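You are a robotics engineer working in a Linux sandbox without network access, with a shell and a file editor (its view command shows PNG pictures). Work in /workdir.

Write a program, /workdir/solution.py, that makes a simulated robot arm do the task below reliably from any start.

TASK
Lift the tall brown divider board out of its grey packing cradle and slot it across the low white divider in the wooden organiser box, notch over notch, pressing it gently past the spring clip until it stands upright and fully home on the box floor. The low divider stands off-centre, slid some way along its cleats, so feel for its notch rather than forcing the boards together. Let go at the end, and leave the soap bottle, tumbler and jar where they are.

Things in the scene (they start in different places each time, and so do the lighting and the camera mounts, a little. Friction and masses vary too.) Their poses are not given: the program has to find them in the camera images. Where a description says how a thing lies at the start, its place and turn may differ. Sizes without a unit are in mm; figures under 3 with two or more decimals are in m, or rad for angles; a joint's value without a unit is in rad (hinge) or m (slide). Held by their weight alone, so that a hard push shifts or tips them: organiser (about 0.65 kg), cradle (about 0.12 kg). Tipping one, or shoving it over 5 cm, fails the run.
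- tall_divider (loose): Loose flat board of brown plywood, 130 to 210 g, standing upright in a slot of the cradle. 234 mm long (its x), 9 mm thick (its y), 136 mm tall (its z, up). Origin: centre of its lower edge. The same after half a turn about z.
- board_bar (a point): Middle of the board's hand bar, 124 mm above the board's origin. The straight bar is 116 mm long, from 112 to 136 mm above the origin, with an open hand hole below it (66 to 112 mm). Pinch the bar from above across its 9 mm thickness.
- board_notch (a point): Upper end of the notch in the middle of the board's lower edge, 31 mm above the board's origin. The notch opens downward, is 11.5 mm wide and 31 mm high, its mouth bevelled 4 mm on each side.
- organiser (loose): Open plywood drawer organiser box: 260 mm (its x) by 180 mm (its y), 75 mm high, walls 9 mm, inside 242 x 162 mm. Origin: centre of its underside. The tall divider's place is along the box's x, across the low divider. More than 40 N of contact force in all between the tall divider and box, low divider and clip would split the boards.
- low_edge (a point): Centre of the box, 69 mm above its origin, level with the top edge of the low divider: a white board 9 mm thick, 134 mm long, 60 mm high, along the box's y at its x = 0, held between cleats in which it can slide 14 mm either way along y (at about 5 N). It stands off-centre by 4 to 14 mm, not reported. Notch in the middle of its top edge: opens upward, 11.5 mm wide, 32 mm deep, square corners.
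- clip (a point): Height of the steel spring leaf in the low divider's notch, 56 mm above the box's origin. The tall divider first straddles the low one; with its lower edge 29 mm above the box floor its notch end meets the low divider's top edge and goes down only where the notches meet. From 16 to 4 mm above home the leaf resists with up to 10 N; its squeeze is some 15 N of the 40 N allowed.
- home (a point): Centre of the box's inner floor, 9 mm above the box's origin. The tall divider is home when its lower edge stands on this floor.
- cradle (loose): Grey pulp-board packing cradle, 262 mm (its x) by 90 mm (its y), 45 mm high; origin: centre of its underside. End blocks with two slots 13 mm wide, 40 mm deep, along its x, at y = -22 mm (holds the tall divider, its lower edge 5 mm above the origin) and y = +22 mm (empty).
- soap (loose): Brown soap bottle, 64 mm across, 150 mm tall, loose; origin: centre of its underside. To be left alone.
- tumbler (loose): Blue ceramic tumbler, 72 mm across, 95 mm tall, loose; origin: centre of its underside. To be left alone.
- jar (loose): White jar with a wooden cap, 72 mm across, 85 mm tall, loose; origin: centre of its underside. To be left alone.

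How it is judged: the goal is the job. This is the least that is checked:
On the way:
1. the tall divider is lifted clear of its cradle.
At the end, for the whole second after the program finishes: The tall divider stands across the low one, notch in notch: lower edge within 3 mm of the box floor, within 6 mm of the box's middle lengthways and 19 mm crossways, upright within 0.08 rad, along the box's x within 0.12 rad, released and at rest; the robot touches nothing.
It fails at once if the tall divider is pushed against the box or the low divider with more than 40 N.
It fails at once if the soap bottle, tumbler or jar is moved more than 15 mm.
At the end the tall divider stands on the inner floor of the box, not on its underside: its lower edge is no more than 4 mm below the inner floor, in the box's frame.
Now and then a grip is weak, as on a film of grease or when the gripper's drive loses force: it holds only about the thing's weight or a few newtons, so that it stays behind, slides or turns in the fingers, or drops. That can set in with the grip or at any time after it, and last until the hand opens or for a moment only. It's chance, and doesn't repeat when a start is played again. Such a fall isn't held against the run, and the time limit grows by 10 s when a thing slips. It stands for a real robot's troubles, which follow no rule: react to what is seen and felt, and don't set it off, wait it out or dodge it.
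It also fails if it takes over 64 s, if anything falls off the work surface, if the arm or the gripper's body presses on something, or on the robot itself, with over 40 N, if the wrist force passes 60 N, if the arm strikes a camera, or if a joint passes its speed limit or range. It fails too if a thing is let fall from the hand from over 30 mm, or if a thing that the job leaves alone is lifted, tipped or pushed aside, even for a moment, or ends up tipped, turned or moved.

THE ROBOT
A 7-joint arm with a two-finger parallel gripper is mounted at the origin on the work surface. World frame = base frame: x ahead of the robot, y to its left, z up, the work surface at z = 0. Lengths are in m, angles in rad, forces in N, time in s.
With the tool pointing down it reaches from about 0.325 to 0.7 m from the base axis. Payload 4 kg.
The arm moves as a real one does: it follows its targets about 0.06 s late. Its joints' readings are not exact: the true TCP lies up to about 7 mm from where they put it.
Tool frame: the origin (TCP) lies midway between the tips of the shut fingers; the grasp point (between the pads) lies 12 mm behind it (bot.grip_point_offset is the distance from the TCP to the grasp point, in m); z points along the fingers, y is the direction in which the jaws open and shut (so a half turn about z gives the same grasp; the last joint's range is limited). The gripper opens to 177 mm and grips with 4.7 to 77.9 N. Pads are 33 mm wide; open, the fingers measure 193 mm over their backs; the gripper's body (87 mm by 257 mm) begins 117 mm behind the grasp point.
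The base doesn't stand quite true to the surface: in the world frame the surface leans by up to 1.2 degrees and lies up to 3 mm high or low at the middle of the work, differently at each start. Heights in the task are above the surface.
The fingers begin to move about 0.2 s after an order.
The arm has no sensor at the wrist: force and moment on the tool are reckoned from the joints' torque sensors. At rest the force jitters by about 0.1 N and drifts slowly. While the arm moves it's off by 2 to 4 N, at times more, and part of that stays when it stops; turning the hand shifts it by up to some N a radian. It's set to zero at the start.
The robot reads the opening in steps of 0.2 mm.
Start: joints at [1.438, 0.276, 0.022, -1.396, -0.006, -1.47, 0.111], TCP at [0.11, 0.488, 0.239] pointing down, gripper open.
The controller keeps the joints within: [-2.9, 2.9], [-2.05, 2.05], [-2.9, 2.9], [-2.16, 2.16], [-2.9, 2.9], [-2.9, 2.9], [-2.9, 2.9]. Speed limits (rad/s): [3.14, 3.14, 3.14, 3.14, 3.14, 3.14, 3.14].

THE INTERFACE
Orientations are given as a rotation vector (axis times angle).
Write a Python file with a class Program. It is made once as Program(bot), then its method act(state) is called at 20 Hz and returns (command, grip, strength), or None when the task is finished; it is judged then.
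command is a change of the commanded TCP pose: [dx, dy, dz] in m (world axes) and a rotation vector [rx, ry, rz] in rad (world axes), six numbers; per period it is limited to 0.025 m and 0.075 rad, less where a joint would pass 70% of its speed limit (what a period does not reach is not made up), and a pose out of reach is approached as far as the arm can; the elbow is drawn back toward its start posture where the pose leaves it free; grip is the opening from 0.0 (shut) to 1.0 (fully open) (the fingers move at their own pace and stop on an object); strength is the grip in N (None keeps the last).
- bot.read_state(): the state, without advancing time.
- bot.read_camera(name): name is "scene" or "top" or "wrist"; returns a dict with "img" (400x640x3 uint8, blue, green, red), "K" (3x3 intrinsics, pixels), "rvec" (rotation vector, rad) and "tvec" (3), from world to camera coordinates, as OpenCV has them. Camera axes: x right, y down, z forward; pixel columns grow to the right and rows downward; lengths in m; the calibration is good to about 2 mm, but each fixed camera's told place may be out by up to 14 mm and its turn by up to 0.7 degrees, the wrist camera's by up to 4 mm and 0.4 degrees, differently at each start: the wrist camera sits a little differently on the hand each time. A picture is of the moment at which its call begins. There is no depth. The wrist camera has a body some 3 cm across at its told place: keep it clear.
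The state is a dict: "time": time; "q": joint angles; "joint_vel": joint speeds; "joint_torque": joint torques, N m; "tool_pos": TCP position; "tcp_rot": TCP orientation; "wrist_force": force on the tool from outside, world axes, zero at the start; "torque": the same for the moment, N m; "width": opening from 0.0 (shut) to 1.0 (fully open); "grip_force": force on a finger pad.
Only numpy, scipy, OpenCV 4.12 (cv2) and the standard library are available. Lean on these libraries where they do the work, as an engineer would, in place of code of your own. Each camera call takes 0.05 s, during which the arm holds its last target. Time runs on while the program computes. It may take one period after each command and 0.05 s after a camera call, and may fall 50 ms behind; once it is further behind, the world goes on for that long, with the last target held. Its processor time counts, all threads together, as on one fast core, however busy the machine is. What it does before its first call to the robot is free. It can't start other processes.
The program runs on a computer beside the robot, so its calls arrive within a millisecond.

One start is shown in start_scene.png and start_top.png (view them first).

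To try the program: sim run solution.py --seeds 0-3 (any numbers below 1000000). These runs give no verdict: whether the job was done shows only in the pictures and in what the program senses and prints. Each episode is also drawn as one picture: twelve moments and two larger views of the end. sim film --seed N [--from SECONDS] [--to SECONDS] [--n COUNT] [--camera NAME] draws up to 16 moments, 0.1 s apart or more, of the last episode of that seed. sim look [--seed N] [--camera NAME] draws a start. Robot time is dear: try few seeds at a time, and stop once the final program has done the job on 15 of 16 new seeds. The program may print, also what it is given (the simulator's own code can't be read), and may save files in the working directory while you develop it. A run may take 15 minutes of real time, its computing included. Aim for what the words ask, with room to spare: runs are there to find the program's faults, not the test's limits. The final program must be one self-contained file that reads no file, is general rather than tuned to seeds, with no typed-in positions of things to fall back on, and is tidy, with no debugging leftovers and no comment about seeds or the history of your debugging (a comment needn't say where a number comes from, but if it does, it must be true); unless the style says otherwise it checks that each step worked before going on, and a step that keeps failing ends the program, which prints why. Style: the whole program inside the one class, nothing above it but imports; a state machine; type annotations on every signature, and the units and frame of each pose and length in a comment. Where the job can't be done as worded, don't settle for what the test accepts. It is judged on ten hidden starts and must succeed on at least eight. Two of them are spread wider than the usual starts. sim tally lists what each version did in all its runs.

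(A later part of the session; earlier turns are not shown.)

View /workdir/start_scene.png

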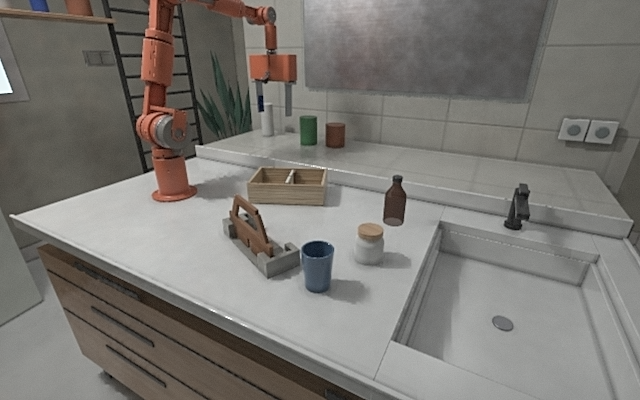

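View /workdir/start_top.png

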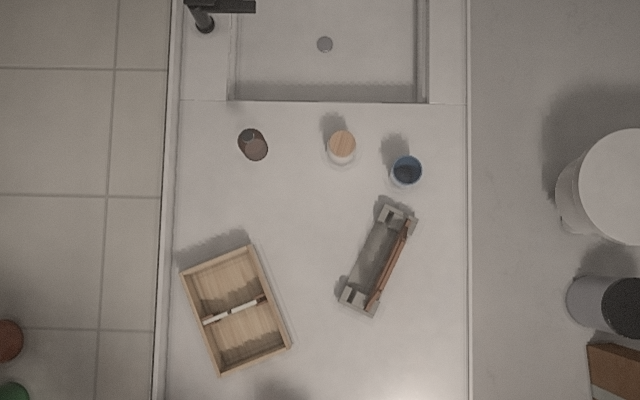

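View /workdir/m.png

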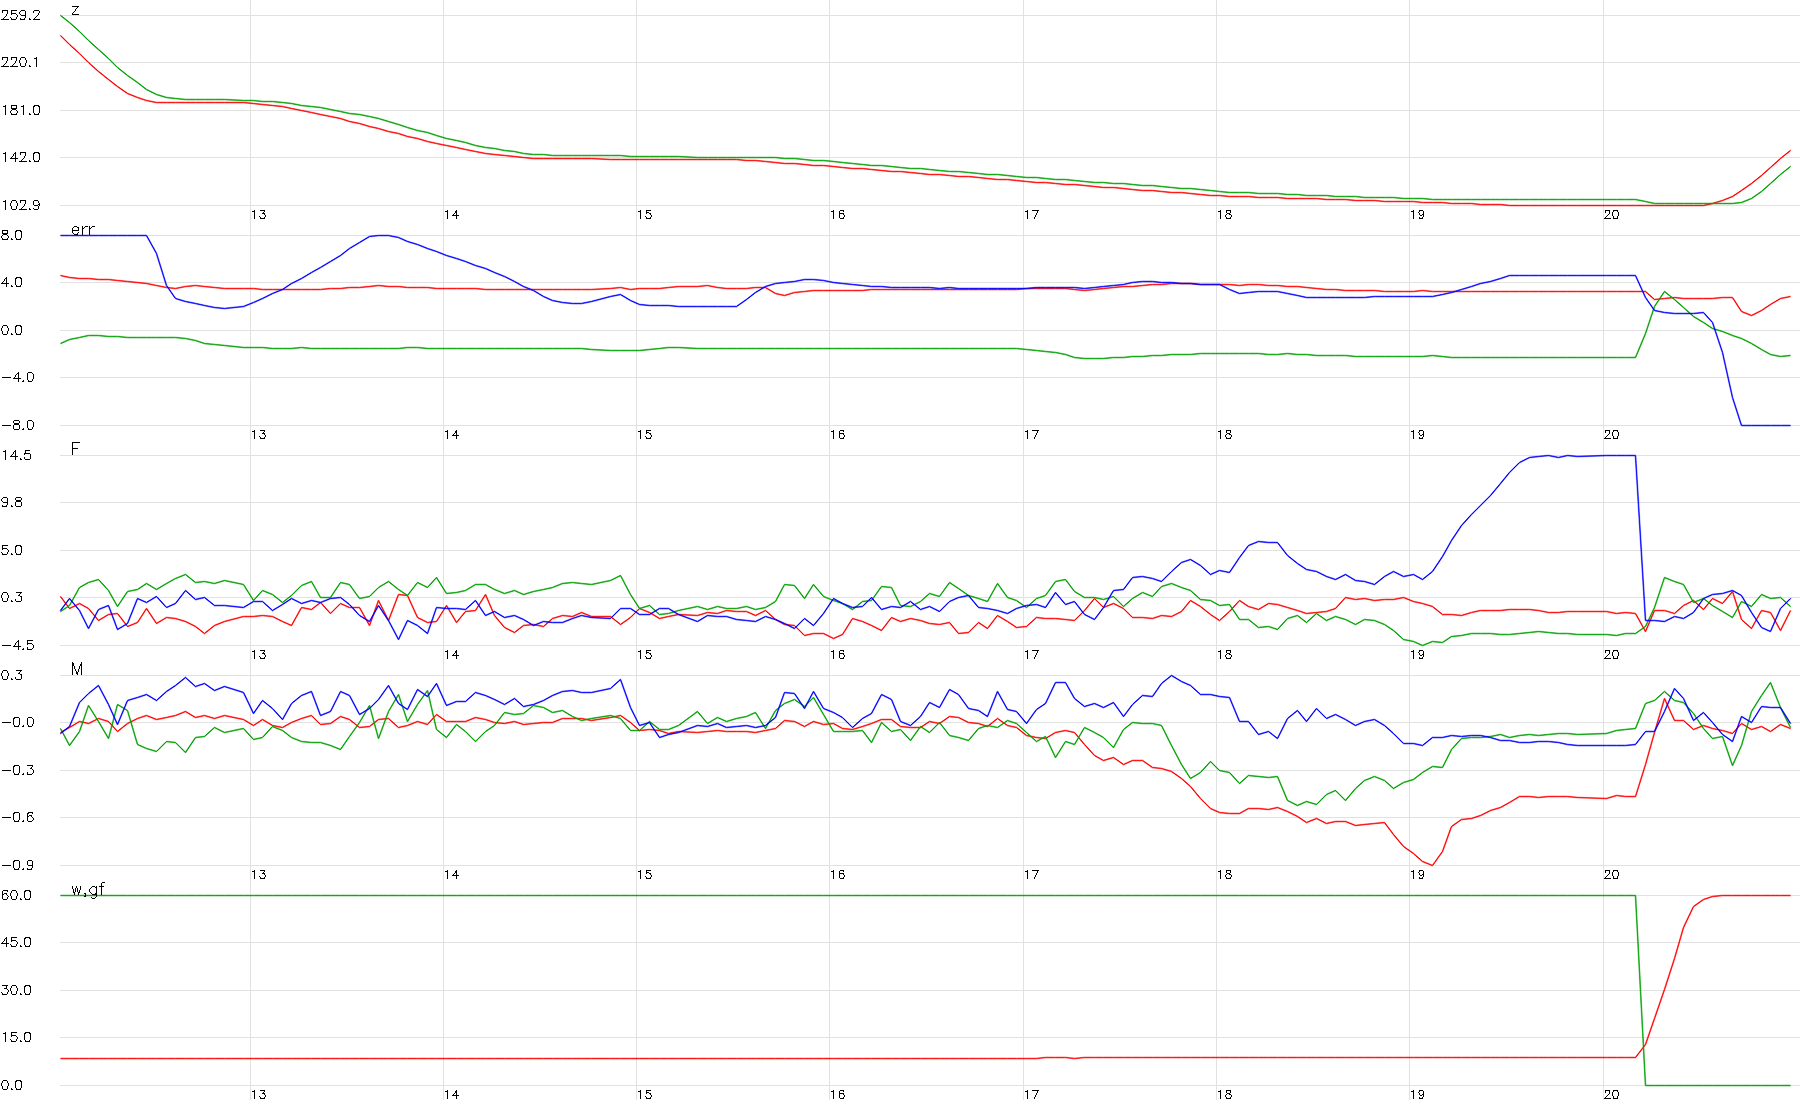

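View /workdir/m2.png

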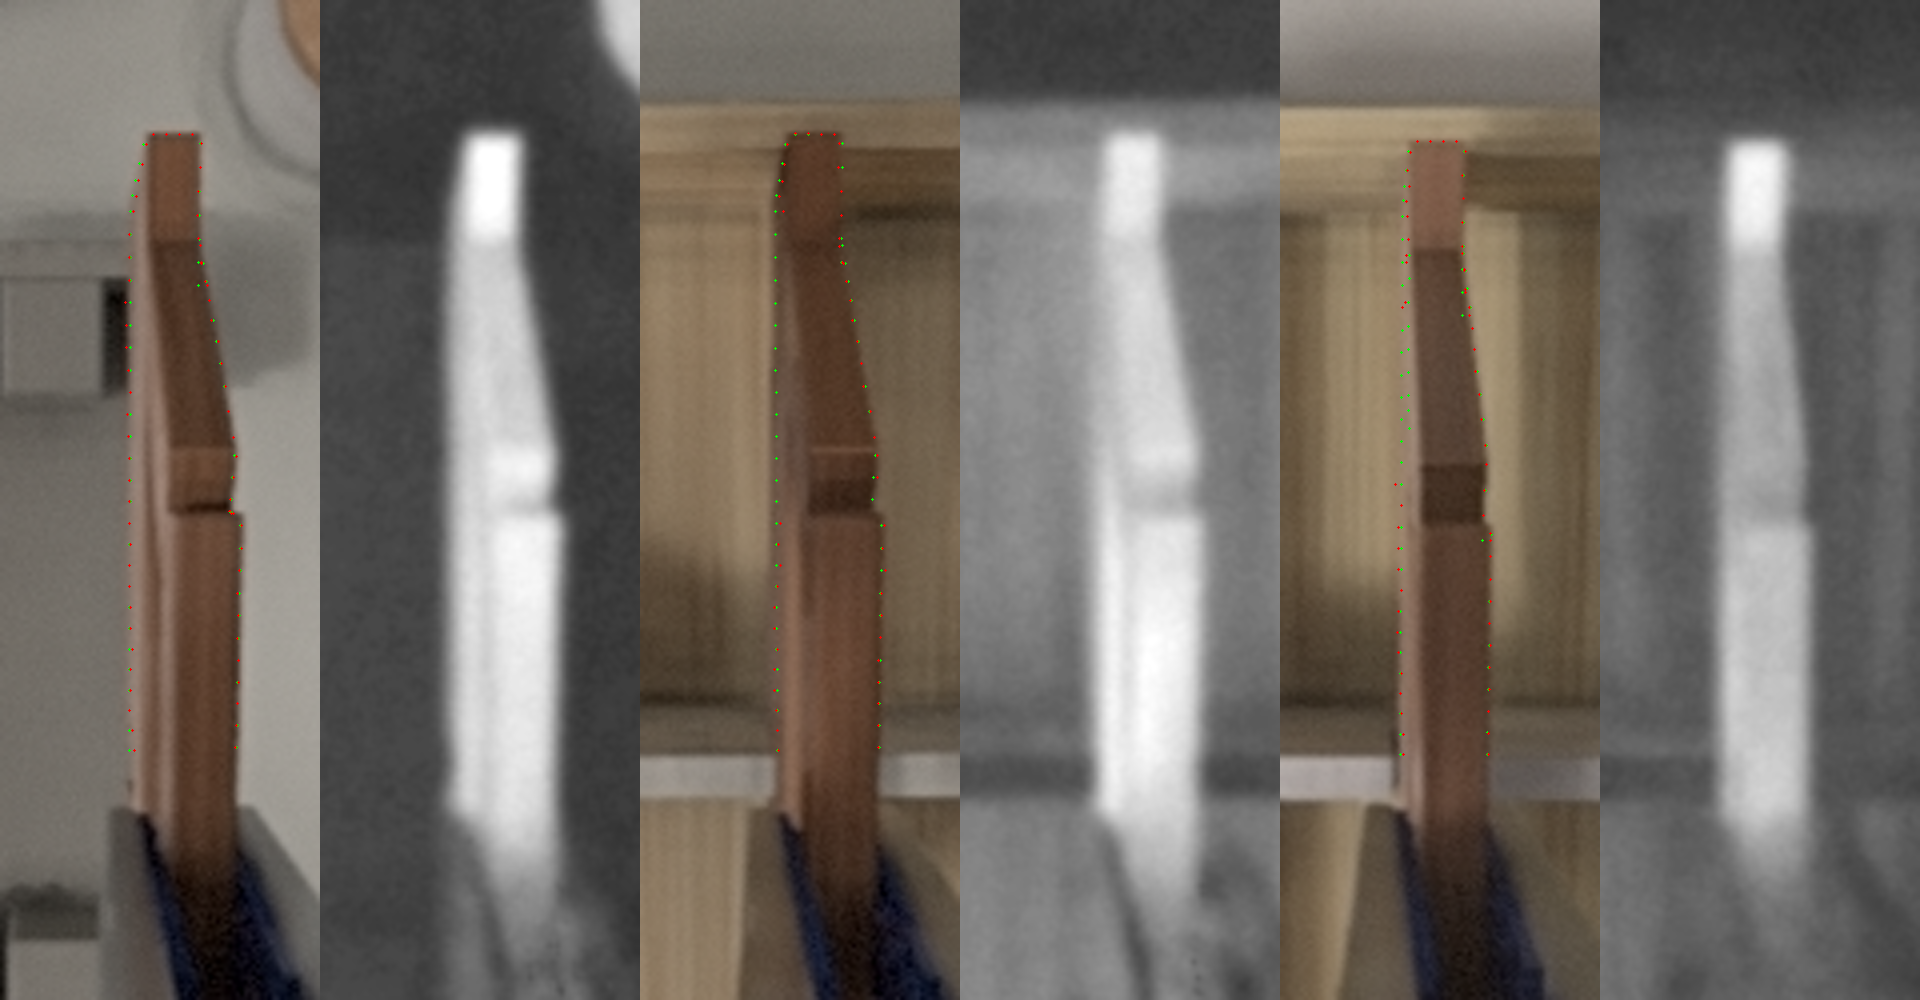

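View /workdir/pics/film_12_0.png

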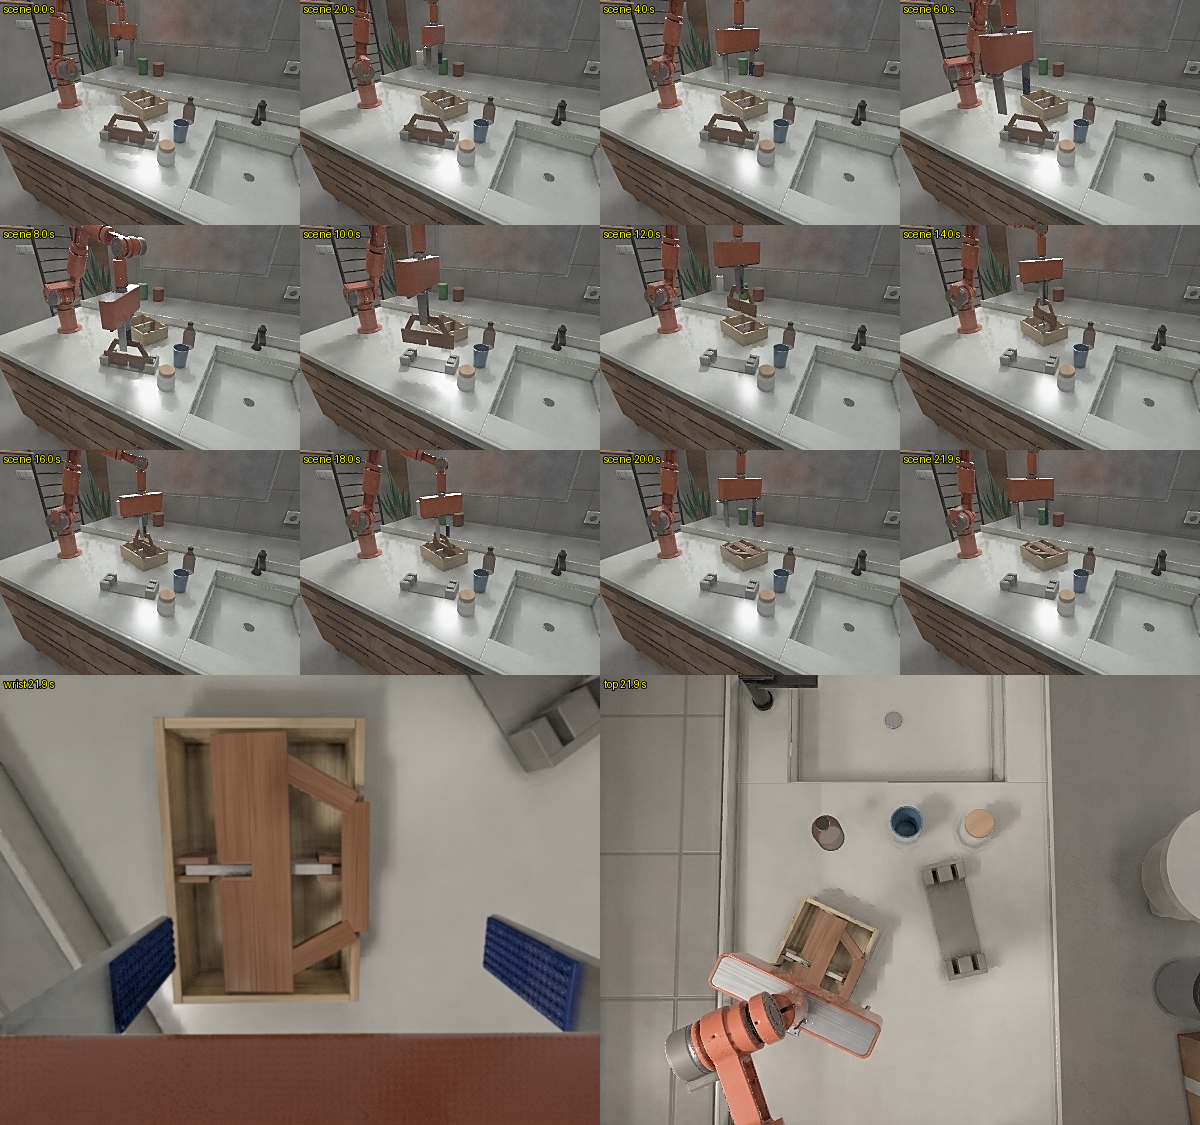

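```bash
cd /workdir; cat solution.py > ex2.py; cat >> ex2.py <<'E'
Base=Program
class Program(Base):
    def _run(s):
        s.opening=0.
        for tilt in (0.45,-0.3):
            G=s._pose((.38,-.12,.2),(0,tilt,0))@s._pose((0,0,0),(np.pi,0,0))
            if tilt>0: yield from s._goto(s._pose((.45,.15,.25),(np.pi,0,0)),.3);yield from s._goto(G,.3)
            G[2,3]=.025
            yield from s._goto(G,.2)
            yield from s._hold(.5)
            for i in range(200):
                if i==0:F0,M0=s.state['wrist_force'],s.state['torque']
                if s.state['wrist_force'][2]-F0[2]>20:break
                yield s._command(np.r_[0,0,-.0004,0,0,0])
            yield from s._hold(.5)
            F,M=s.state['wrist_force']-F0,s.state['torque']-M0
            print(F,M,np.cross(s._tool()[:3,2],F),s.state['tool_pos'])
            yield from s._goto(G,.1)
E
sim run ex2.py --seeds 0
```

```text
seed 0: ran (17.7 s)
  peaks (forces smoothed over 0.04 s; joint_speed as a share of its limit): {'wrist_N': 29.35, 'joint_speed': 0.7}
  printed:
    [ 0.9511776   0.84090992 28.09301327] [ 0.51028827  2.42863429 -0.09101205] [ 0.76177568 11.42791855 -0.36786492] [ 0.37837759 -0.12117987  0.00551005]
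    [-10.2120788    3.35818598  28.86227547] [1.18654175 0.84221315 0.28612476] [3.35303667 1.8438269  0.97184164] [ 0.37994828 -0.11943751  0.00524824]
seed 0 drawn, picture: /workdir/pics/film_13_0.png
1 run
```

```bash
cd /workdir; cat > solution.py <<'E'
import collections
import enum
import itertools
from typing import Any, Generator, NamedTuple

import cv2
import numpy as np
from scipy.optimize import least_squares
from scipy.spatial.transform import Rotation


class Program:
    """Slots the tall divider across the low one: found by sight, seated by feel.

    Units are m, rad, N and s unless a comment says mm or px. A pose is a 4x4 matrix; "A in B"
    maps coordinates of frame A to frame B. The frames:
      world  the robot's base
      tool   the TCP; z along the fingers, y the way the jaws move
      box    centre of the organiser's underside; x along it, z up
      board  centre of the tall divider's lower edge; x along it, z up
    A "height" is that of the board's origin along the box's z, in the box frame.
    """

    class Step(enum.Enum):
        SURVEY = enum.auto()
        FIND_BOX = enum.auto()
        FIND_BOARD = enum.auto()
        GRASP = enum.auto()
        LIFT = enum.auto()
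        PUT_BACK = enum.auto()
        CARRY = enum.auto()
        STRADDLE = enum.auto()
        FEEL = enum.auto()
        PRESS = enum.auto()
        REGRIP = enum.auto()
        RELEASE = enum.auto()
        VERIFY = enum.auto()
        DONE = enum.auto()

    class Failure(Exception):
        """The job cannot go on; the message says why."""

    class Dropped(Exception):
        """The board has left the fingers."""

    class View(NamedTuple):
        intrinsics: np.ndarray  # 3x3, px
        extrinsics: np.ndarray  # pose: world in camera
        tool: np.ndarray  # pose: tool in world when the picture was taken
        maps: dict[str, np.ndarray]  # colour name -> image that is high on that colour
        hidden: np.ndarray  # mask of the pixels where the hand is in the way

    class Model(NamedTuple):
        parts: list[np.ndarray]  # corners of convex pieces, m, in the thing's own frame
        colour: str  # the map in which the thing stands out
        contrast: float  # least step in that map that counts as its edge
        slides: bool = False  # shifted along y by the low divider's slide
        skip_left: bool = False  # ignore the edges that face the picture's left

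    class Fit(NamedTuple):
        pose: np.ndarray  # the thing in the views' world
        slide: float  # m, the low divider's offset along the box's y
        support: float  # share of the model's outline that lies on edges in the pictures

    # Change of the tool's pose (m and rad, world axes), opening (0 to 1), grip (N).
    Command = tuple[np.ndarray, float, float]
    # Yields one command a period; a state's handler returns the next Step.
    Motion = Generator[Command, None, Any]

    PERIOD = 0.05  # s
    MAX_VISITS = {Step.FEEL: 12, Step.REGRIP: 5}  # entries allowed per state
    DEFAULT_VISITS = 4

    FULL_OPENING = 0.177  # m between the pads
    APPROACH_OPENING = 0.045  # m between the pads
    LOOSE_OPENING = 0.026  # m between the pads: the board is free but cannot topple
    GRIP, FIRM_GRIP = 45.0, 75.0  # N: as a rule, and once the board has slipped
    TIP_HEIGHT = 0.100  # m, board z of the fingertips: the pads cover the whole bar
    BAR_HEIGHT = 0.124  # m, board z of the bar's middle
    LOOK_HEIGHT = 0.22  # m, world z of the TCP when the wrist camera looks at a thing
    CAMERA_SIDE = 0.016  # m, tool y: the wrist camera sits this far to one side

    # Heights of the board's origin, m, box frame.
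    CRADLED = 0.005  # standing in the cradle
    HOME = 0.009  # on the box floor
    MEET = 0.038  # its notch end on the low divider's top edge
    RIM = 0.075  # level with the box walls
    CARRY_HEIGHT = 0.170  # clear of the soap bottle
    ENGAGED = 0.031  # below this the notches are surely in one another

    # m along the box's y from where the notch is seen, in the order in which they are felt.
    PROBES = (0.0, 0.0016, -0.0016, 0.0032, -0.0032, 0.0048, -0.0048)
    TOUCH = 5.0  # N along the box's z that count as contact
    CLIP_PUSH, FLOOR_PUSH = 16.0, 12.0  # N along the box's z at which pressing stops

    def __init__(self, bot: Any) -> None:
        self.bot = bot

        # Shapes, mm, each in its own frame (the low divider in the box's).
        cuboid, thick = self._cuboid, (-4.5, 4.5)
        post = ((100.5, 66), (66.5, 127.5), (47.3, 116.8), (75, 66))  # (x, z) round a slanted post
        handle = [np.array([(side * x, y, z) for x, z in post for y in thick]) / 1000 for side in (-1, 1)]
        handle.append(cuboid((-58, 58), thick, (112, 136)))
        self.box_model = self.Model([cuboid((-130, 130), (-90, 90), (0, 75))], "wood", 6)
        self.low_model = self.Model([cuboid(thick, (side * 5.75, side * 67), (69,)) for side in (-1, 1)],
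                                    "white", 10, slides=True)
        self.board_model = self.Model(handle + [cuboid((-117, 117), thick, (0, 66))], "red", 3)
        self.cradled_model = self.Model(
            handle + [cuboid((-117, 117), thick, (40, 66)), cuboid((-85, 85), thick, (0, 66))], "red", 3)
        # In the hand the board's left face is seen at a grazing angle, and its edge is unreliable.
        self.held_models = [self.board_model._replace(skip_left=True),
                            self.Model([cuboid((-58, 58), thick, (136,))], "red", 3, skip_left=True)]

        self.grasp = self._pose((0, 0, self.TIP_HEIGHT), (np.pi, 0, 0))  # pose: tool in board, as planned
        self.box = np.eye(4)  # pose: box in world
        self.slide = 0.0  # m, the low divider's offset along the box's y
        self.board = np.eye(4)  # pose: board in world, where it last stood
        self.held = np.linalg.inv(self.grasp)  # pose: board in tool, as the wrist camera sees it
        self.probe = 0  # index into PROBES

        self.state: dict[str, Any] = {}
        self.target: np.ndarray | None = None  # pose: commanded tool in world
        self.bias = np.zeros(6)  # m and rad, world axes: the tool's reading less its target, at rest
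        self.forces: collections.deque[np.ndarray] = collections.deque(maxlen=8)  # N, world axes
        self.opening = self.FULL_OPENING  # m between the pads
        self.strength = self.GRIP  # N
        self.step = self.Step.SURVEY
        self.machine = self._run()

    def act(self, state: dict[str, Any]) -> Command | None:
        self.state = state
        self.forces.append(np.asarray(state["wrist_force"]))
        if self.target is None:
            self.target = self._tool()
        return next(self.machine, None)

    def note(self, *a): pass  #DEV

    # ---------------------------------------------------------------- state machine

    def _run(self) -> Motion:
        """Run each state's handler, which checks its own work and names the next state."""
        visits: collections.Counter[Program.Step] = collections.Counter()
        try:
            while self.step is not self.Step.DONE:
                visits[self.step] += 1
                if visits[self.step] > self.MAX_VISITS.get(self.step, self.DEFAULT_VISITS):
                    raise self.Failure("this step keeps failing")
                self.note("step", self.step.name)  #DEV
                try:
                    self.step = yield from getattr(self, "_" + self.step.name.lower())()
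                except self.Dropped:
                    self.step = yield from self._after_drop()
            print("The tall divider is home.")
        except self.Failure as failure:
            print(f"Gave up in {self.step.name}: {failure}.")

    def _survey(self) -> Motion:
        """Place box and board roughly, from the top camera."""
        yield from self._hold(self.PERIOD)
        view = self._view("top")
        self.box, box_score = self._search(view, "wood", 20, 0.075, (0.260, 0.180))
        self.board, board_score = self._search(view, "red", 8, 0.080, (0.234, 0.016))
        self.note("survey", self.box, box_score, self.board, board_score)  #DEV
        if min(box_score, board_score) < 0.3:
            print("The top camera does not show both box and board.")
            return self.Step.SURVEY
        return self.Step.FIND_BOX

    def _find_box(self) -> Motion:
        """Measure the box and the low divider's slide with the wrist camera."""
        yield from self._goto(self._look_pose(self.box, 0.0), 0.35)
        views = [self._view("wrist")]
        spread = (0.02, 0.02, 0.01, 0.02, 0.02, 0.1)
        self.box = self._fit(views, self.box, [self.box_model], spread, (30, 12, 4)).pose
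        fit = self._fit(views, self.box, [self.box_model, self.low_model], spread, (16, 6, 3))
        self.note("box", *fit)  #DEV
        if fit.support < 0.7 or abs(fit.slide) > 0.016:
            print("The box was not seen clearly.")
            return self.Step.FIND_BOX
        self.box, self.slide = fit.pose, fit.slide
        return self.Step.FIND_BOARD

    def _find_board(self) -> Motion:
        """Measure the board in its cradle, from a wrist picture on either side of it."""
        views = yield from self._look_from_both_sides(self.board)
        local = np.linalg.inv(self.box) @ self.board  # board in box; both stand on one surface
        guess = self.box @ self._pose((*local[:2, 3], self.CRADLED), (0, 0, self._yaw(local)))
        models = [self.cradled_model]
        rough = self._fit(views, guess, models, (0.02, 0.02, 0.001, 0.01, 0.002, 0.1), (30, 15, 8))
        fit = self._fit(views, rough.pose, models, (0.02, 0.02, 0.002, 0.05, 0.003, 0.1), (5, 3, 3))
        self.note("board", guess, *fit)  #DEV
        if fit.support < 0.4:
            print("The board was not seen standing in its cradle.")
            return self.Step.FIND_BOARD
        self.board = fit.pose
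        return self.Step.GRASP

    def _grasp(self) -> Motion:
        """Pinch the bar from above, wherever the board stands."""
        self.opening = self.APPROACH_OPENING
        above = self.board @ self._pose((0, 0, 0.055)) @ self.grasp
        yield from self._goto(above, 0.25)
        blocked = yield from self._goto(self.board @ self.grasp, 0.07, limit=10.0)
        if blocked or not (yield from self._pinch()):
            print("The fingers missed the bar.")
            self.opening = self.APPROACH_OPENING
            yield from self._hold(0.5)
            yield from self._goto(above, 0.1, 0.0)
            return self.Step.VERIFY if self._over_box(self.board) else self.Step.FIND_BOARD
        if self._over_box(self.board):
            self._track_held()
            return self.Step.PRESS
        # The pads fix the board's y, roll and yaw; seeing these once cancels the camera's mounting error.
        view = self._view("wrist")
        fit = self._fit([view], view.tool @ self.held, [self.cradled_model] + self.held_models[1:],
                        (0.002, 0.003, 0.002, 0.004, 0.003, 0.004), (10, 4, 3), pivot=self.BAR_HEIGHT)
        self.held = np.linalg.inv(view.tool) @ fit.pose
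        self.board = fit.pose
        self.note("held", self.held, fit.support, self.state["width"] * 177, self.state["grip_force"])  #DEV
        return self.Step.LIFT

    def _lift(self) -> Motion:
        """Draw the board out of the cradle, seeing at each stage that it comes along."""
        start = self._tool()
        for rise in (0.025, self.CARRY_HEIGHT - self.CRADLED):  # m along the board's z
            yield from self._goto(self._pose(self.board[:3, 2] * rise) @ start, min(0.25, 4 * rise), 0.1)
            if self._track_held() or self._grip_is_weak():
                return self.Step.PUT_BACK
        return self.Step.CARRY

    def _put_back(self) -> Motion:
        """Stand a poorly held board in its slot again and let go, for a fresh grasp."""
        print("The grip is poor: standing the board in the cradle again.")
        for rise, speed in ((0.045, 0.25), (0.0, 0.04)):  # m above its place in the cradle; m/s
            if (np.linalg.inv(self.board) @ self._tool() @ self.held)[2, 3] > rise:
                goal = self.board @ self._pose((0, 0, rise)) @ np.linalg.inv(self.held)
                yield from self._goto(goal, speed, 0.1, limit=None if rise else self.TOUCH)
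                self._track_held()
        standing = self._tool() @ self.held
        self.note("putback", np.linalg.inv(self.board) @ standing)  #DEV
        if (np.linalg.inv(self.board) @ standing)[2, 3] > 0.025:
            print("The board missed the slot: taking it to the box as it is.")
            yield from self._goto(self._pose((0, 0, self.CARRY_HEIGHT - self._height())) @ self._tool(), 0.2, 0.0)
            return self.Step.CARRY
        yield from self._let_go()
        return self.Step.FIND_BOARD

    def _carry(self) -> Motion:
        """Bring the board over the low divider's notch, just above the box walls."""
        yield from self._goto(self._holding_at(self.CARRY_HEIGHT), 0.3, 0.1)
        self._track_held()
        yield from self._goto(self._holding_at(self.RIM + 0.015), 0.2, 0.25)
        return self.Step.STRADDLE

    def _straddle(self) -> Motion:
        """Lower the board between the end walls until its notch straddles the low divider."""
        yield from self._align(self.RIM + 0.010, 0.0, 0.0015)
        blocked = yield from self._descend(self.RIM - 0.016, 0.02, self.TOUCH)
        if not blocked:
            blocked = yield from self._descend(self.MEET + 0.007, 0.035, self.TOUCH + 2)
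        yield from self._hold(0.2)
        self._track_held()
        if self._height() > self.MEET + 0.015:
            print("The board caught on its way into the box.")
            yield from self._goto(self._holding_at(self.RIM + 0.010), 0.05)
            return self.Step.STRADDLE
        return self.Step.FEEL

    def _feel(self) -> Motion:
        """Touch down lightly; if the low divider's top edge is in the way, try a little to one side."""
        if self._height() < self.ENGAGED:
            return self.Step.PRESS
        if self.probe >= len(self.PROBES):
            raise self.Failure("the low divider's notch was not felt near where it is seen")
        yield from self._align(self.MEET + 0.004, self.PROBES[self.probe], 0.0005)
        blocked = yield from self._descend(self.ENGAGED - 0.002, 0.012, self.TOUCH)
        slipped = self._track_held()
        self.note("probe", self.probe, blocked, slipped, self._board_in_box())  #DEV
        if self._height() < self.ENGAGED:
            return self.Step.PRESS
        self.probe += 1
        return self.Step.REGRIP if slipped else self.Step.FEEL

    def _press(self) -> Motion:
        """Press the board past the clip until the floor stops it, then take the load off."""
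        if abs(self._board_in_box()[:2, 2]).max() > 0.02:
            yield from self._goto(self._holding_at(self._height()), 0.03)
        up = self.box[:3, 2]
        unloaded = np.mean(self.forces, axis=0)  # N, world axes
        blocked = yield from self._descend(self.HOME + 0.007, 0.012, self.CLIP_PUSH, unloaded)
        if not blocked:
            blocked = yield from self._descend(self.HOME + 0.002, 0.006, self.CLIP_PUSH, unloaded)
        if not blocked:
            blocked = yield from self._descend(self.HOME - 0.006, 0.005, self.FLOOR_PUSH, unloaded)
        self.note("press", blocked, self._board_in_box(), self.state["wrist_force"] - unloaded)  #DEV
        for _ in range(10):
            yield self._command(np.r_[up * 0.0003, 0, 0, 0])
            if (self.state["wrist_force"] - unloaded) @ up < self.TOUCH:
                break
        slipped = self._track_held()
        if self._height() > self.ENGAGED or (slipped and not blocked):
            return self.Step.REGRIP
        return self.Step.RELEASE

    def _regrip(self) -> Motion:
        """With the board resting on the low divider, loosen the fingers and pinch it afresh."""
        print("The board slid in the fingers: gripping it afresh.")
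        if self._height() > self.MEET + 0.004:
            yield from self._descend(self.MEET, 0.012, self.TOUCH)
        self.board = self._tool() @ self.held
        self.opening = self.LOOSE_OPENING
        yield from self._hold(0.5)
        yield from self._goto(self.board @ self.grasp @ self._pose((0, self.held[1, 3], 0)), 0.05, 0.1)
        if not (yield from self._pinch()):
            raise self.Dropped
        self._track_held()
        return self.Step.FEEL

    def _release(self) -> Motion:
        """Let go of the board, which now stands in the notch."""
        self.board = self._tool() @ self.held
        yield from self._let_go()
        return self.Step.VERIFY

    def _verify(self) -> Motion:
        """Measure the free-standing board against the box; go back for it unless it is home."""
        views = yield from self._look_from_both_sides(self.box)
        local = np.linalg.inv(self.box) @ self.board  # board in box
        for i, view in enumerate(views):  # refer each picture to the box, which cancels the arm's errors
            self.box = self._fit([view], self.box, [self.box_model], (0.005,) * 5 + (0.02,), (10, 4, 3)).pose
            views[i] = view._replace(extrinsics=view.extrinsics @ self.box)
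        fit = self._fit(views, local, [self.board_model], (0.005, 0.005, 0.01, 0.05, 0.02, 0.02), (12, 6, 3, 3))
        self.note("verify", *fit)  #DEV
        x, y, height = fit.pose[:3, 3]
        if fit.support < 0.4:
            print("The board was not seen standing in the box.")
            return self.Step.VERIFY
        self.board = self.box @ fit.pose
        upright = np.arccos(fit.pose[2, 2]) < 0.06 and abs(self._yaw(fit.pose)) < 0.09
        if upright and height < self.HOME + 0.002 and abs(x) < 0.005 and abs(y) < 0.018:
            return self.Step.DONE
        print(f"The board is not home: {1000 * (height - self.HOME):.1f} mm above the floor.")
        return self.Step.GRASP

    def _after_drop(self) -> Motion:
        """Back away from a board that has left the fingers, and look for it where it may still stand."""
        print("The board has left the fingers.")
        self.note("dropped")  #DEV
        over_box = self._over_box(self._tool())
        if over_box:
            self.board = self.box @ self._pose((0, self.slide, self.MEET - 0.013))  # on the clip
        yield from self._let_go()
        return self.Step.VERIFY if over_box else self.Step.FIND_BOARD

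    # ---------------------------------------------------------------- the board in the hand

    def _board_in_box(self) -> np.ndarray:
        """Pose: the held board in the box."""
        return np.linalg.inv(self.box) @ self._tool() @ self.held

    def _height(self) -> float:
        """Height (m, box frame) of the held board."""
        return float(self._board_in_box()[2, 3])

    def _over_box(self, pose: np.ndarray) -> bool:
        """Whether a pose (in world) lies over the inside of the box."""
        return bool(np.all(np.abs((np.linalg.inv(self.box) @ pose)[:2, 3]) < (0.121, 0.081)))

    def _holding_at(self, height: float, aside: float = 0.0) -> np.ndarray:
        """Pose (tool in world) that holds the board at a height, `aside` (m, box y) of the notch."""
        return self.box @ self._pose((0, self.slide + aside, height)) @ np.linalg.inv(self.held)

    def _gap(self) -> float:
        """Distance between the pads, m."""
        return self.state["width"] * self.FULL_OPENING

    def _grip_is_weak(self) -> bool:
        return self.state["grip_force"] < 0.5 * self.GRIP

    def _pinch(self) -> Motion:
        """Shut the fingers on the board that stands at self.board; return whether they have it."""
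        self.opening = 0.0
        yield from self._hold(0.7)
        shift = np.linalg.inv(self._tool() @ self.held) @ self.board  # it can differ only along the pads
        pitch = np.arctan2(shift[0, 2], shift[2, 2])
        self.held = self.held @ self._pose((shift[0, 3], 0, shift[2, 3]), (0, pitch, 0))
        return 0.006 < self._gap() < 0.012

    def _let_go(self) -> Motion:
        """Open the fingers and draw them up clear of the board."""
        self.opening = self.APPROACH_OPENING
        yield from self._hold(0.55)
        rise = max(0.0, self.LOOK_HEIGHT - 0.03 - self._tool()[2, 3])  # m, world z
        yield from self._goto(self._pose((0, 0, rise)) @ self._tool(), 0.2, 0.0)

    def _track_held(self, view: View | None = None) -> bool:
        """See whether the board has slid or turned between the pads; if so, follow it and grip harder."""
        view = view or self._view("wrist")
        if self._gap() < 0.005:
            raise self.Dropped
        before = view.tool @ self.held
        fit = self._fit([view], before, self.held_models, (0.003, 1e-5, 0.01, 1e-5, 0.02, 1e-5), (16, 6, 3, 3),
                        pivot=self.BAR_HEIGHT)
        shift = self._between(np.eye(4), np.linalg.inv(before) @ fit.pose)  # m and rad, board axes
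        self.note("held", np.linalg.inv(view.tool) @ fit.pose, fit.support, shift * 1e3, self.state["width"] * 177, self.state["grip_force"])  #DEV
        if abs(shift[0]) < 0.0025 and abs(shift[2]) < 0.003 and abs(shift[4]) < 0.02:
            return False
        self.note("slip", shift * 1e3, fit.support)  #DEV
        self.held = np.linalg.inv(view.tool) @ fit.pose
        self.strength = self.FIRM_GRIP
        return True

    def _align(self, height: float, aside: float, tolerance: float) -> Motion:
        """Servo the board over the notch (arguments as for _holding_at; tolerance in m, box y).

        Board and box are seen in the same picture, so the errors of arm and camera mount cancel.
        """
        for _ in range(4):
            view = self._view("wrist")
            self._track_held(view)
            self._paint(view.hidden, view, view.tool @ self.held, self.board_model.parts, 3)
            fit = self._fit([view], self.box, [self.box_model, self.low_model],
                            (0.005, 0.005, 0.002, 0.002, 0.002, 0.02), (6, 3), self.slide, pivot=self.RIM)
            if fit.support > 0.6:
                self.box, self.slide = fit.pose, fit.slide
            local = self._board_in_box()
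            error = local[:3, 3] - (0, self.slide + aside, height)  # m, box axes
            self.note("align", self.box, self.slide, fit.support, local, error * 1e3)  #DEV
            if self._height() < self.ENGAGED:
                return
            if abs(error[0]) < 0.0012 and abs(error[1]) < tolerance and error[2] > -0.002 and abs(local[0, 2]) < 0.015:
                return
            if error[2] < -0.003:  # off whatever it touches before it moves sideways
                yield from self._goto(self._pose(-self.box[:3, 2] * error[2]) @ self._tool(), 0.04, 0.0)
            yield from self._goto(self._holding_at(height, aside), 0.04, 0.25)

    # ---------------------------------------------------------------- arm motion

    def _tool(self) -> np.ndarray:
        """Pose: tool in world, by the joints' readings."""
        return self._pose(self.state["tool_pos"], self.state["tcp_rot"])

    def _command(self, change: np.ndarray) -> Command:
        """Command a change (m and rad, world axes) of the target pose, and keep track of that pose."""
        self.target[:3, 3] += change[:3]
        self.target[:3, :3] = Rotation.from_rotvec(change[3:]).as_matrix() @ self.target[:3, :3]
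        return change, self.opening / self.FULL_OPENING, self.strength

    def _hold(self, seconds: float) -> Motion:
        for _ in range(round(seconds / self.PERIOD)):
            yield self._command(np.zeros(6))

    def _pushed(self, unloaded: np.ndarray, limit: float) -> bool:
        """Whether the force along the box's z is over `limit` more than `unloaded` (N, world axes)."""
        return bool((self.forces[-1] - unloaded) @ self.box[:3, 2] > limit)

    def _stop_short(self) -> Motion:
        """Take back the part of a downward move that the lagging arm has yet to make."""
        behind = self._tool()[2, 3] - self.bias[2] - self.target[2, 3]  # m, world z
        yield self._command(np.array([0, 0, max(behind, 0.0), 0, 0, 0]))

    def _goto(self, goal: np.ndarray, speed: float, settle: float = 0.35, limit: float | None = None) -> Motion:
        """Move smoothly to a pose (tool in world) at about `speed` (m/s) and rest there for `settle` (s).

        With a `limit` (N) the move ends at an upward push of that size; returns whether it did.
        """
        change = self._between(self.target, goal) - self.bias
        seconds = max(0.15, 0.1 + 1.3 * np.linalg.norm(change[:3]) / speed, 1.5 * np.linalg.norm(change[3:]))
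        t = np.linspace(0, 1, int(np.ceil(seconds / self.PERIOD)) + 1)
        unloaded = np.mean(self.forces, axis=0)
        for share in np.diff(t * t * (3 - 2 * t)):
            yield self._command(change * share)
            if limit is not None and self._pushed(unloaded, limit):
                yield from self._stop_short()
                return True
        yield from self._hold(settle)
        if settle >= 0.25 and limit is None:
            self.bias = self._between(self.target, self._tool())
        return False

    def _descend(self, height: float, speed: float, limit: float, unloaded: np.ndarray | None = None) -> Motion:
        """Lower the board along the box's z to a height; return whether a push of `limit` (N) stopped it."""
        unloaded = np.mean(self.forces, axis=0) if unloaded is None else unloaded
        step = np.r_[-self.box[:3, 2] * speed * self.PERIOD, 0, 0, 0]
        for _ in range(int((self._height() - height + 0.008) / (speed * self.PERIOD))):
            if self._height() <= height:
                break
            yield self._command(step)
            if self._gap() < 0.005:
                raise self.Dropped
            if self._pushed(unloaded, limit):
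                yield from self._stop_short()
                return True
        return False

    def _look_pose(self, thing: np.ndarray, aside: float) -> np.ndarray:
        """Pose (tool in world) that shows a thing (pose in world) from `aside` (m, its y) of straight above."""
        level = self._pose((*thing[:2, 3], 0), (0, 0, self._yaw(thing)))
        return level @ self._pose((-0.02, aside - self.CAMERA_SIDE, self.LOOK_HEIGHT), (np.pi, 0, 0))

    def _look_from_both_sides(self, thing: np.ndarray) -> Motion:
        """Return wrist views from either side of a thing (pose in world), the nearer side first."""
        self.opening = self.FULL_OPENING
        near = np.copysign(0.07, (np.linalg.inv(thing) @ self._tool())[1, 3])  # m, the thing's y
        views = []
        for aside in (near, -near):
            yield from self._goto(self._look_pose(thing, aside), 0.35)
            views.append(self._view("wrist"))
        return views

    # ---------------------------------------------------------------- geometry

    @staticmethod
    def _pose(position: Any, rotvec: Any = (0, 0, 0)) -> np.ndarray:
        """Pose from a position (m) and a rotation vector (rad)."""
        pose = np.eye(4)
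        pose[:3, :3] = cv2.Rodrigues(np.array(rotvec, float).ravel())[0]
        pose[:3, 3] = np.ravel(position)
        return pose

    @staticmethod
    def _between(start: np.ndarray, end: np.ndarray) -> np.ndarray:
        """Shift (m) and rotation vector (rad) from one pose to another, in their parent's axes."""
        turn = Rotation.from_matrix(end[:3, :3] @ start[:3, :3].T)
        return np.r_[end[:3, 3] - start[:3, 3], turn.as_rotvec()]

    @staticmethod
    def _yaw(pose: np.ndarray) -> float:
        """Heading (rad) of a pose's x about its parent's z."""
        return float(np.arctan2(pose[1, 0], pose[0, 0]))

    @staticmethod
    def _cuboid(xs: tuple[float, ...], ys: tuple[float, ...], zs: tuple[float, ...]) -> np.ndarray:
        """Corners (m) of a cuboid given by its bounds in mm."""
        return np.array(list(itertools.product(xs, ys, zs))) / 1000

    # ---------------------------------------------------------------- vision

    def _view(self, camera: str) -> View:
        """Take a picture, balance it on the neutral counter and split it into colour maps."""
        self.state = self.bot.read_state()
        shot = self.bot.read_camera(camera)
        image = shot["img"].astype(np.float32)
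        columns = slice(160, 480, 4) if camera == "top" else slice(0, None, 4)  # px, mostly counter
        sample = image[:300:4, columns].reshape(-1, 3) + 1
        tint = sample / sample[:, 1:2]
        colourful = np.abs(tint - np.median(tint, axis=0)).sum(axis=1)
        image /= np.median(tint[colourful <= np.median(colourful)], axis=0)
        blue, green, red = cv2.split(cv2.GaussianBlur(image, (0, 0), 0.7))
        maps = {"wood": red - blue, "red": red - green - 0.35 * (green - blue), "white": blue}
        view = self.View(np.array(shot["K"]), self._pose(shot["tvec"], shot["rvec"]), self._tool(), maps,
                         np.zeros(blue.shape, np.uint8))
        if camera == "wrist":
            half = self._gap() * 500  # mm, tool y of a pad; the fingers below are in mm, tool frame
            fingers = [np.vstack([self._cuboid((-15, 15), (side * half, side * (half + 8)), (0,)),
                                  self._cuboid((-20, 20), (side * half, side * (half + 25)), (-120,))])
                       for side in (-1, 1)]
            self._paint(view.hidden, view, view.tool, fingers, 8)
            view.hidden[308:] = 1  # px: the rows filled by the gripper's body
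        return view

    @staticmethod
    def _project(view: View, pose: np.ndarray, points: np.ndarray) -> np.ndarray:
        """Pixels of points (m, in a thing's frame), given the thing's pose in the view's world."""
        matrix = view.intrinsics @ (view.extrinsics @ pose)[:3]
        scaled = points @ matrix[:, :3].T + matrix[:, 3]
        return scaled[:, :2] / scaled[:, 2:]

    def _paint(self, mask: np.ndarray, view: View, pose: np.ndarray, parts: list[np.ndarray], margin: int) -> None:
        """Mark in a mask the pixels that convex parts cover, with a margin (px)."""
        for part in parts:
            hull = cv2.convexHull(np.round(self._project(view, pose, part)).astype(np.int32))
            cv2.fillConvexPoly(mask, hull, 1)
            cv2.polylines(mask, [hull], True, 1, 2 * margin)

    def _search(self, view: View, colour: str, full: float, level: float,
                size: tuple[float, float]) -> tuple[np.ndarray, float]:
        """Find within reach a rectangle of a colour, of `size` (m), lying at world z `level` (m).

        `full` is the map's value that counts as wholly that colour. Returns the pose (in world,
        on the surface) and a score up to 1.
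        """
        cell = 0.005  # m; the plan below is in world x and y
        xs, ys = np.meshgrid(np.arange(0.05, 0.95, cell), np.arange(-0.6, 0.6, cell))
        pixels = self._project(view, np.eye(4), np.c_[xs.ravel(), ys.ravel(), np.full(xs.size, level)])
        plan = cv2.remap(view.maps[colour], pixels.reshape(*xs.shape, 2).astype(np.float32), None, cv2.INTER_LINEAR)
        plan = np.clip(plan / full, 0, 1)
        reach = (np.hypot(xs, ys) > 0.28) & (np.hypot(xs, ys) < 0.75)
        u, v = np.meshgrid(*[cell * np.arange(-39, 40)] * 2)
        best_pose, best_score = np.eye(4), 0.0
        for yaw in np.radians(np.arange(-90, 90, 3)):
            outside = np.maximum(np.abs(u * np.cos(yaw) + v * np.sin(yaw)) - size[0] / 2,
                                 np.abs(v * np.cos(yaw) - u * np.sin(yaw)) - size[1] / 2)
            inner, ring = outside < 0, (outside > 0.008) & (outside < 0.028)
            score = cv2.filter2D(plan, -1, (inner / inner.sum() - ring / ring.sum()).astype(np.float32)) * reach
            peak = np.unravel_index(score.argmax(), score.shape)
            if score[peak] > best_score:
                best_pose, best_score = self._pose((xs[peak], ys[peak], 0), (0, 0, yaw)), float(score[peak])
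        return best_pose, best_score

    def _outline(self, view: View, pose: np.ndarray, model: Model) -> tuple[np.ndarray, np.ndarray]:
        """Points (m, own frame) on a model's visible silhouette, and their outward normals in the picture."""
        points, normals, hulls = [], [], []
        for part in model.parts:
            corners = self._project(view, pose, part).astype(np.float32)
            hull = cv2.convexHull(corners, returnPoints=False).ravel()
            hulls.append(corners[hull])
            for i, j in zip(hull, np.roll(hull, -1)):
                du, dv = corners[j] - corners[i]
                length = np.hypot(du, dv)  # px
                if length >= 5 and not (model.skip_left and dv < -0.5 * length):
                    t = np.linspace(2 / length, 1 - 2 / length, max(4, int(length / 5)))
                    points.append(part[i] + np.outer(t, part[j] - part[i]))
                    normals.append(np.tile((dv / length, -du / length), (len(t), 1)))
        if not points:
            return np.empty((0, 3)), np.empty((0, 2))
        points, normals = np.vstack(points), np.vstack(normals)
        pixels = self._project(view, pose, points)
        free = cv2.remap(view.hidden, pixels[None].astype(np.float32), None, cv2.INTER_NEAREST, borderValue=1)[0] == 0
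        for step in (0.3, 2.5):  # px outward: an edge of one part may lie over or right beside another
            free &= [all(cv2.pointPolygonTest(hull, beside, False) < 0 for hull in hulls)
                     for beside in (pixels + step * normals).tolist()]
        return points[free], normals[free]

    @staticmethod
    def _edges(image: np.ndarray, pixels: np.ndarray, normals: np.ndarray,
               radius: float) -> tuple[np.ndarray, np.ndarray]:
        """Place (px) and size of the steepest outward fall of a map within `radius` (px) along each normal."""
        steps = np.arange(-radius - 1, radius + 1.01, 0.25)
        rays = pixels[:, None] + steps[:, None] * normals[:, None]
        along = (normals[:, ::-1] * (1, -1))[:, None]
        profile = np.mean([cv2.remap(image, (rays + k * along).astype(np.float32), None, cv2.INTER_LINEAR,
                                     borderMode=cv2.BORDER_REPLICATE) for k in (-1, 0, 1)], axis=0)
        fall = profile[:, :-8] - profile[:, 8:]
        at, peak = fall.argmax(axis=1), fall.max(axis=1)
        near_peak = np.abs(np.arange(fall.shape[1]) - at[:, None]) <= 6
        weight = np.clip(fall - 0.6 * peak[:, None], 0, None) * near_peak
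        offset = weight @ steps[4:-4] / (weight.sum(axis=1) + 1e-9)
        return pixels + offset[:, None] * normals, peak * ((at > 0) & (at < fall.shape[1] - 1))

    def _fit(self, views: list[View], guess: np.ndarray, models: list[Model], spread: tuple[float, ...],
             radii: tuple[float, ...], slide: float = 0.0, pivot: float = 0.0) -> Fit:
        """Refine a pose (thing in the views' world) until the models' outlines lie on the pictures' edges.

        `spread` is how far the guess may be out (m and rad, own axes, turning about own z = `pivot`, m);
        `radii` (px) are the search ranges of the successive rounds; `slide` (m) is the slide's guess.
        """
        scale = np.r_[spread, 0.02]
        to_pivot, from_pivot = guess @ self._pose((0, 0, pivot)), self._pose((0, 0, -pivot))

        def place(x: np.ndarray, slides: bool) -> np.ndarray:
            pose = to_pivot @ self._pose(x[:3], x[3:6]) @ from_pivot
            return pose @ self._pose((0, slide + x[6], 0)) if slides else pose

        def residuals(x: np.ndarray) -> np.ndarray:
            misses = [((self._project(view, place(x, slides), points) - edges) * normals).sum(axis=1)
                      for view, slides, points, normals, edges in matches]
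            return np.concatenate(misses + [x / scale])

        x = np.zeros(7)
        for radius in radii:
            matches, sought = [], 0
            for view, model in itertools.product(views, models):
                pose = place(x, model.slides)
                points, normals = self._outline(view, pose, model)
                if len(points):
                    pixels = self._project(view, pose, points)
                    edges, contrast = self._edges(view.maps[model.colour], pixels, normals, radius)
                    found = contrast > model.contrast
                    matches.append((view, model.slides, points[found], normals[found], edges[found]))
                    sought += len(points)
            x = least_squares(residuals, x, loss="soft_l1", f_scale=max(0.3, radius / 10), x_scale=scale,
                              max_nfev=10).x
        support = np.sum(np.abs(residuals(x)[:-len(x)]) < 1) / max(sought, 1)
        return self.Fit(place(x, False), slide + x[6], float(support))
E
cp solution.py src.py
cat > t2.py <<'E'
import pickle,sys,numpy as np,time
from src import Program
from scipy.spatial.transform import Rotation
np.set_printoptions(suppress=True,precision=1,linewidth=160)
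def sh(x):
    e=Rotation.from_matrix(x[:3,:3]).as_euler('xyz'); e[0]=(e[0]+np.pi/2)%np.pi-np.pi/2
    return np.r_[x[:3,3],e]*1e3
for h in sys.argv[1:]:
    p=Program(None)
    log,pics,notes=pickle.load(open(f'd/r_{h}.pkl','rb'));first=True
    for t,i,n in notes:
        if n[0]!='held':continue
        class B:
            read_state=lambda:pics[i][1]
            read_camera=lambda n:pics[i][2]
        p.bot=B;view=p._view('wrist');self=p
        if first:
            for ms in ([p.cradled_model]+p.held_models[1:],p.held_models):
                fit = self._fit([view], view.tool @ np.linalg.inv(p.grasp), ms,(0.002, 0.003, 0.002, 0.004, 0.003, 0.004), (10, 4, 3), pivot=self.BAR_HEIGHT)
                print(h,sh(np.linalg.inv(view.tool)@fit.pose),fit.support)
                if first:p.held=np.linalg.inv(view.tool)@fit.pose
                first=False
        p.note=lambda *a:print('  ',round(t,2),round(a[2],2),a[3]) if a[0]=='held' else print('SLIP')
        p._track_held(view)
E
python3 t2.py 13bca0 61bc33
```

```text
13bca0 [ 1.3  0.7 96.5 -1.9  1.7 -1.1] 0.8705882352941177
13bca0 [ 1.1  0.3 95.4  0.1  0.5  0.7] 0.9411764705882353
   8.72 0.94 [ 0.2  0.  -0.2  0.  -2.5  0. ]
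   9.28 0.94 [ 0.3  0.  -0.9  0.  -0.8  0. ]
   10.53 0.96 [ 0.7  0.  -2.7  0.  -4.4  0. ]
   12.53 0.82 [ 0.9  0.  -2.3  0.  -9.5  0. ]
   13.68 0.92 [ 0.3  0.  -0.6  0.  -3.1  0. ]
   15.57 0.9 [ 0.4  0.  -0.8  0.  -5.3  0. ]
   16.07 0.86 [ 0.2  0.  -0.8  0.  -0.7  0. ]
   17.27 0.9 [-0.   0.  -0.5  0.   0.5  0. ]
   17.32 0.88 [ 0.  -0.  -0.4 -0.   0.4 -0. ]
61bc33 [  1.2  -0.9 100.1 -15.7   0.1  -1. ] 0.7682926829268293
61bc33 [  1.2  -2.5 100.1  -5.3   0.1   5.4] 0.75
   8.37 0.75 [ 0.1  0.  -0.1  0.  -0.6  0. ]
   8.92 0.85 [-0.6  0.   0.3  0.   0.9  0. ]
   10.17 0.93 [  1.   0.  -4.   0. -17.   0.]
SLIP
   11.72 0.91 [ 0.1  0.  -0.4  0.  -0.2  0. ]
   12.87 0.91 [-0.   0.   0.3  0.   0.4  0. ]
   14.77 0.91 [ 0.1  0.   0.4  0.  -0.5  0. ]
   15.22 0.91 [-0.   0.   0.3  0.   0.6  0. ]
   19.87 0.89 [-0.1 -0.   2.4 -0.  -1.7 -0. ]
   19.92 0.91 [ 0.1 -0.   2.  -0.  -2.6 -0. ]
```

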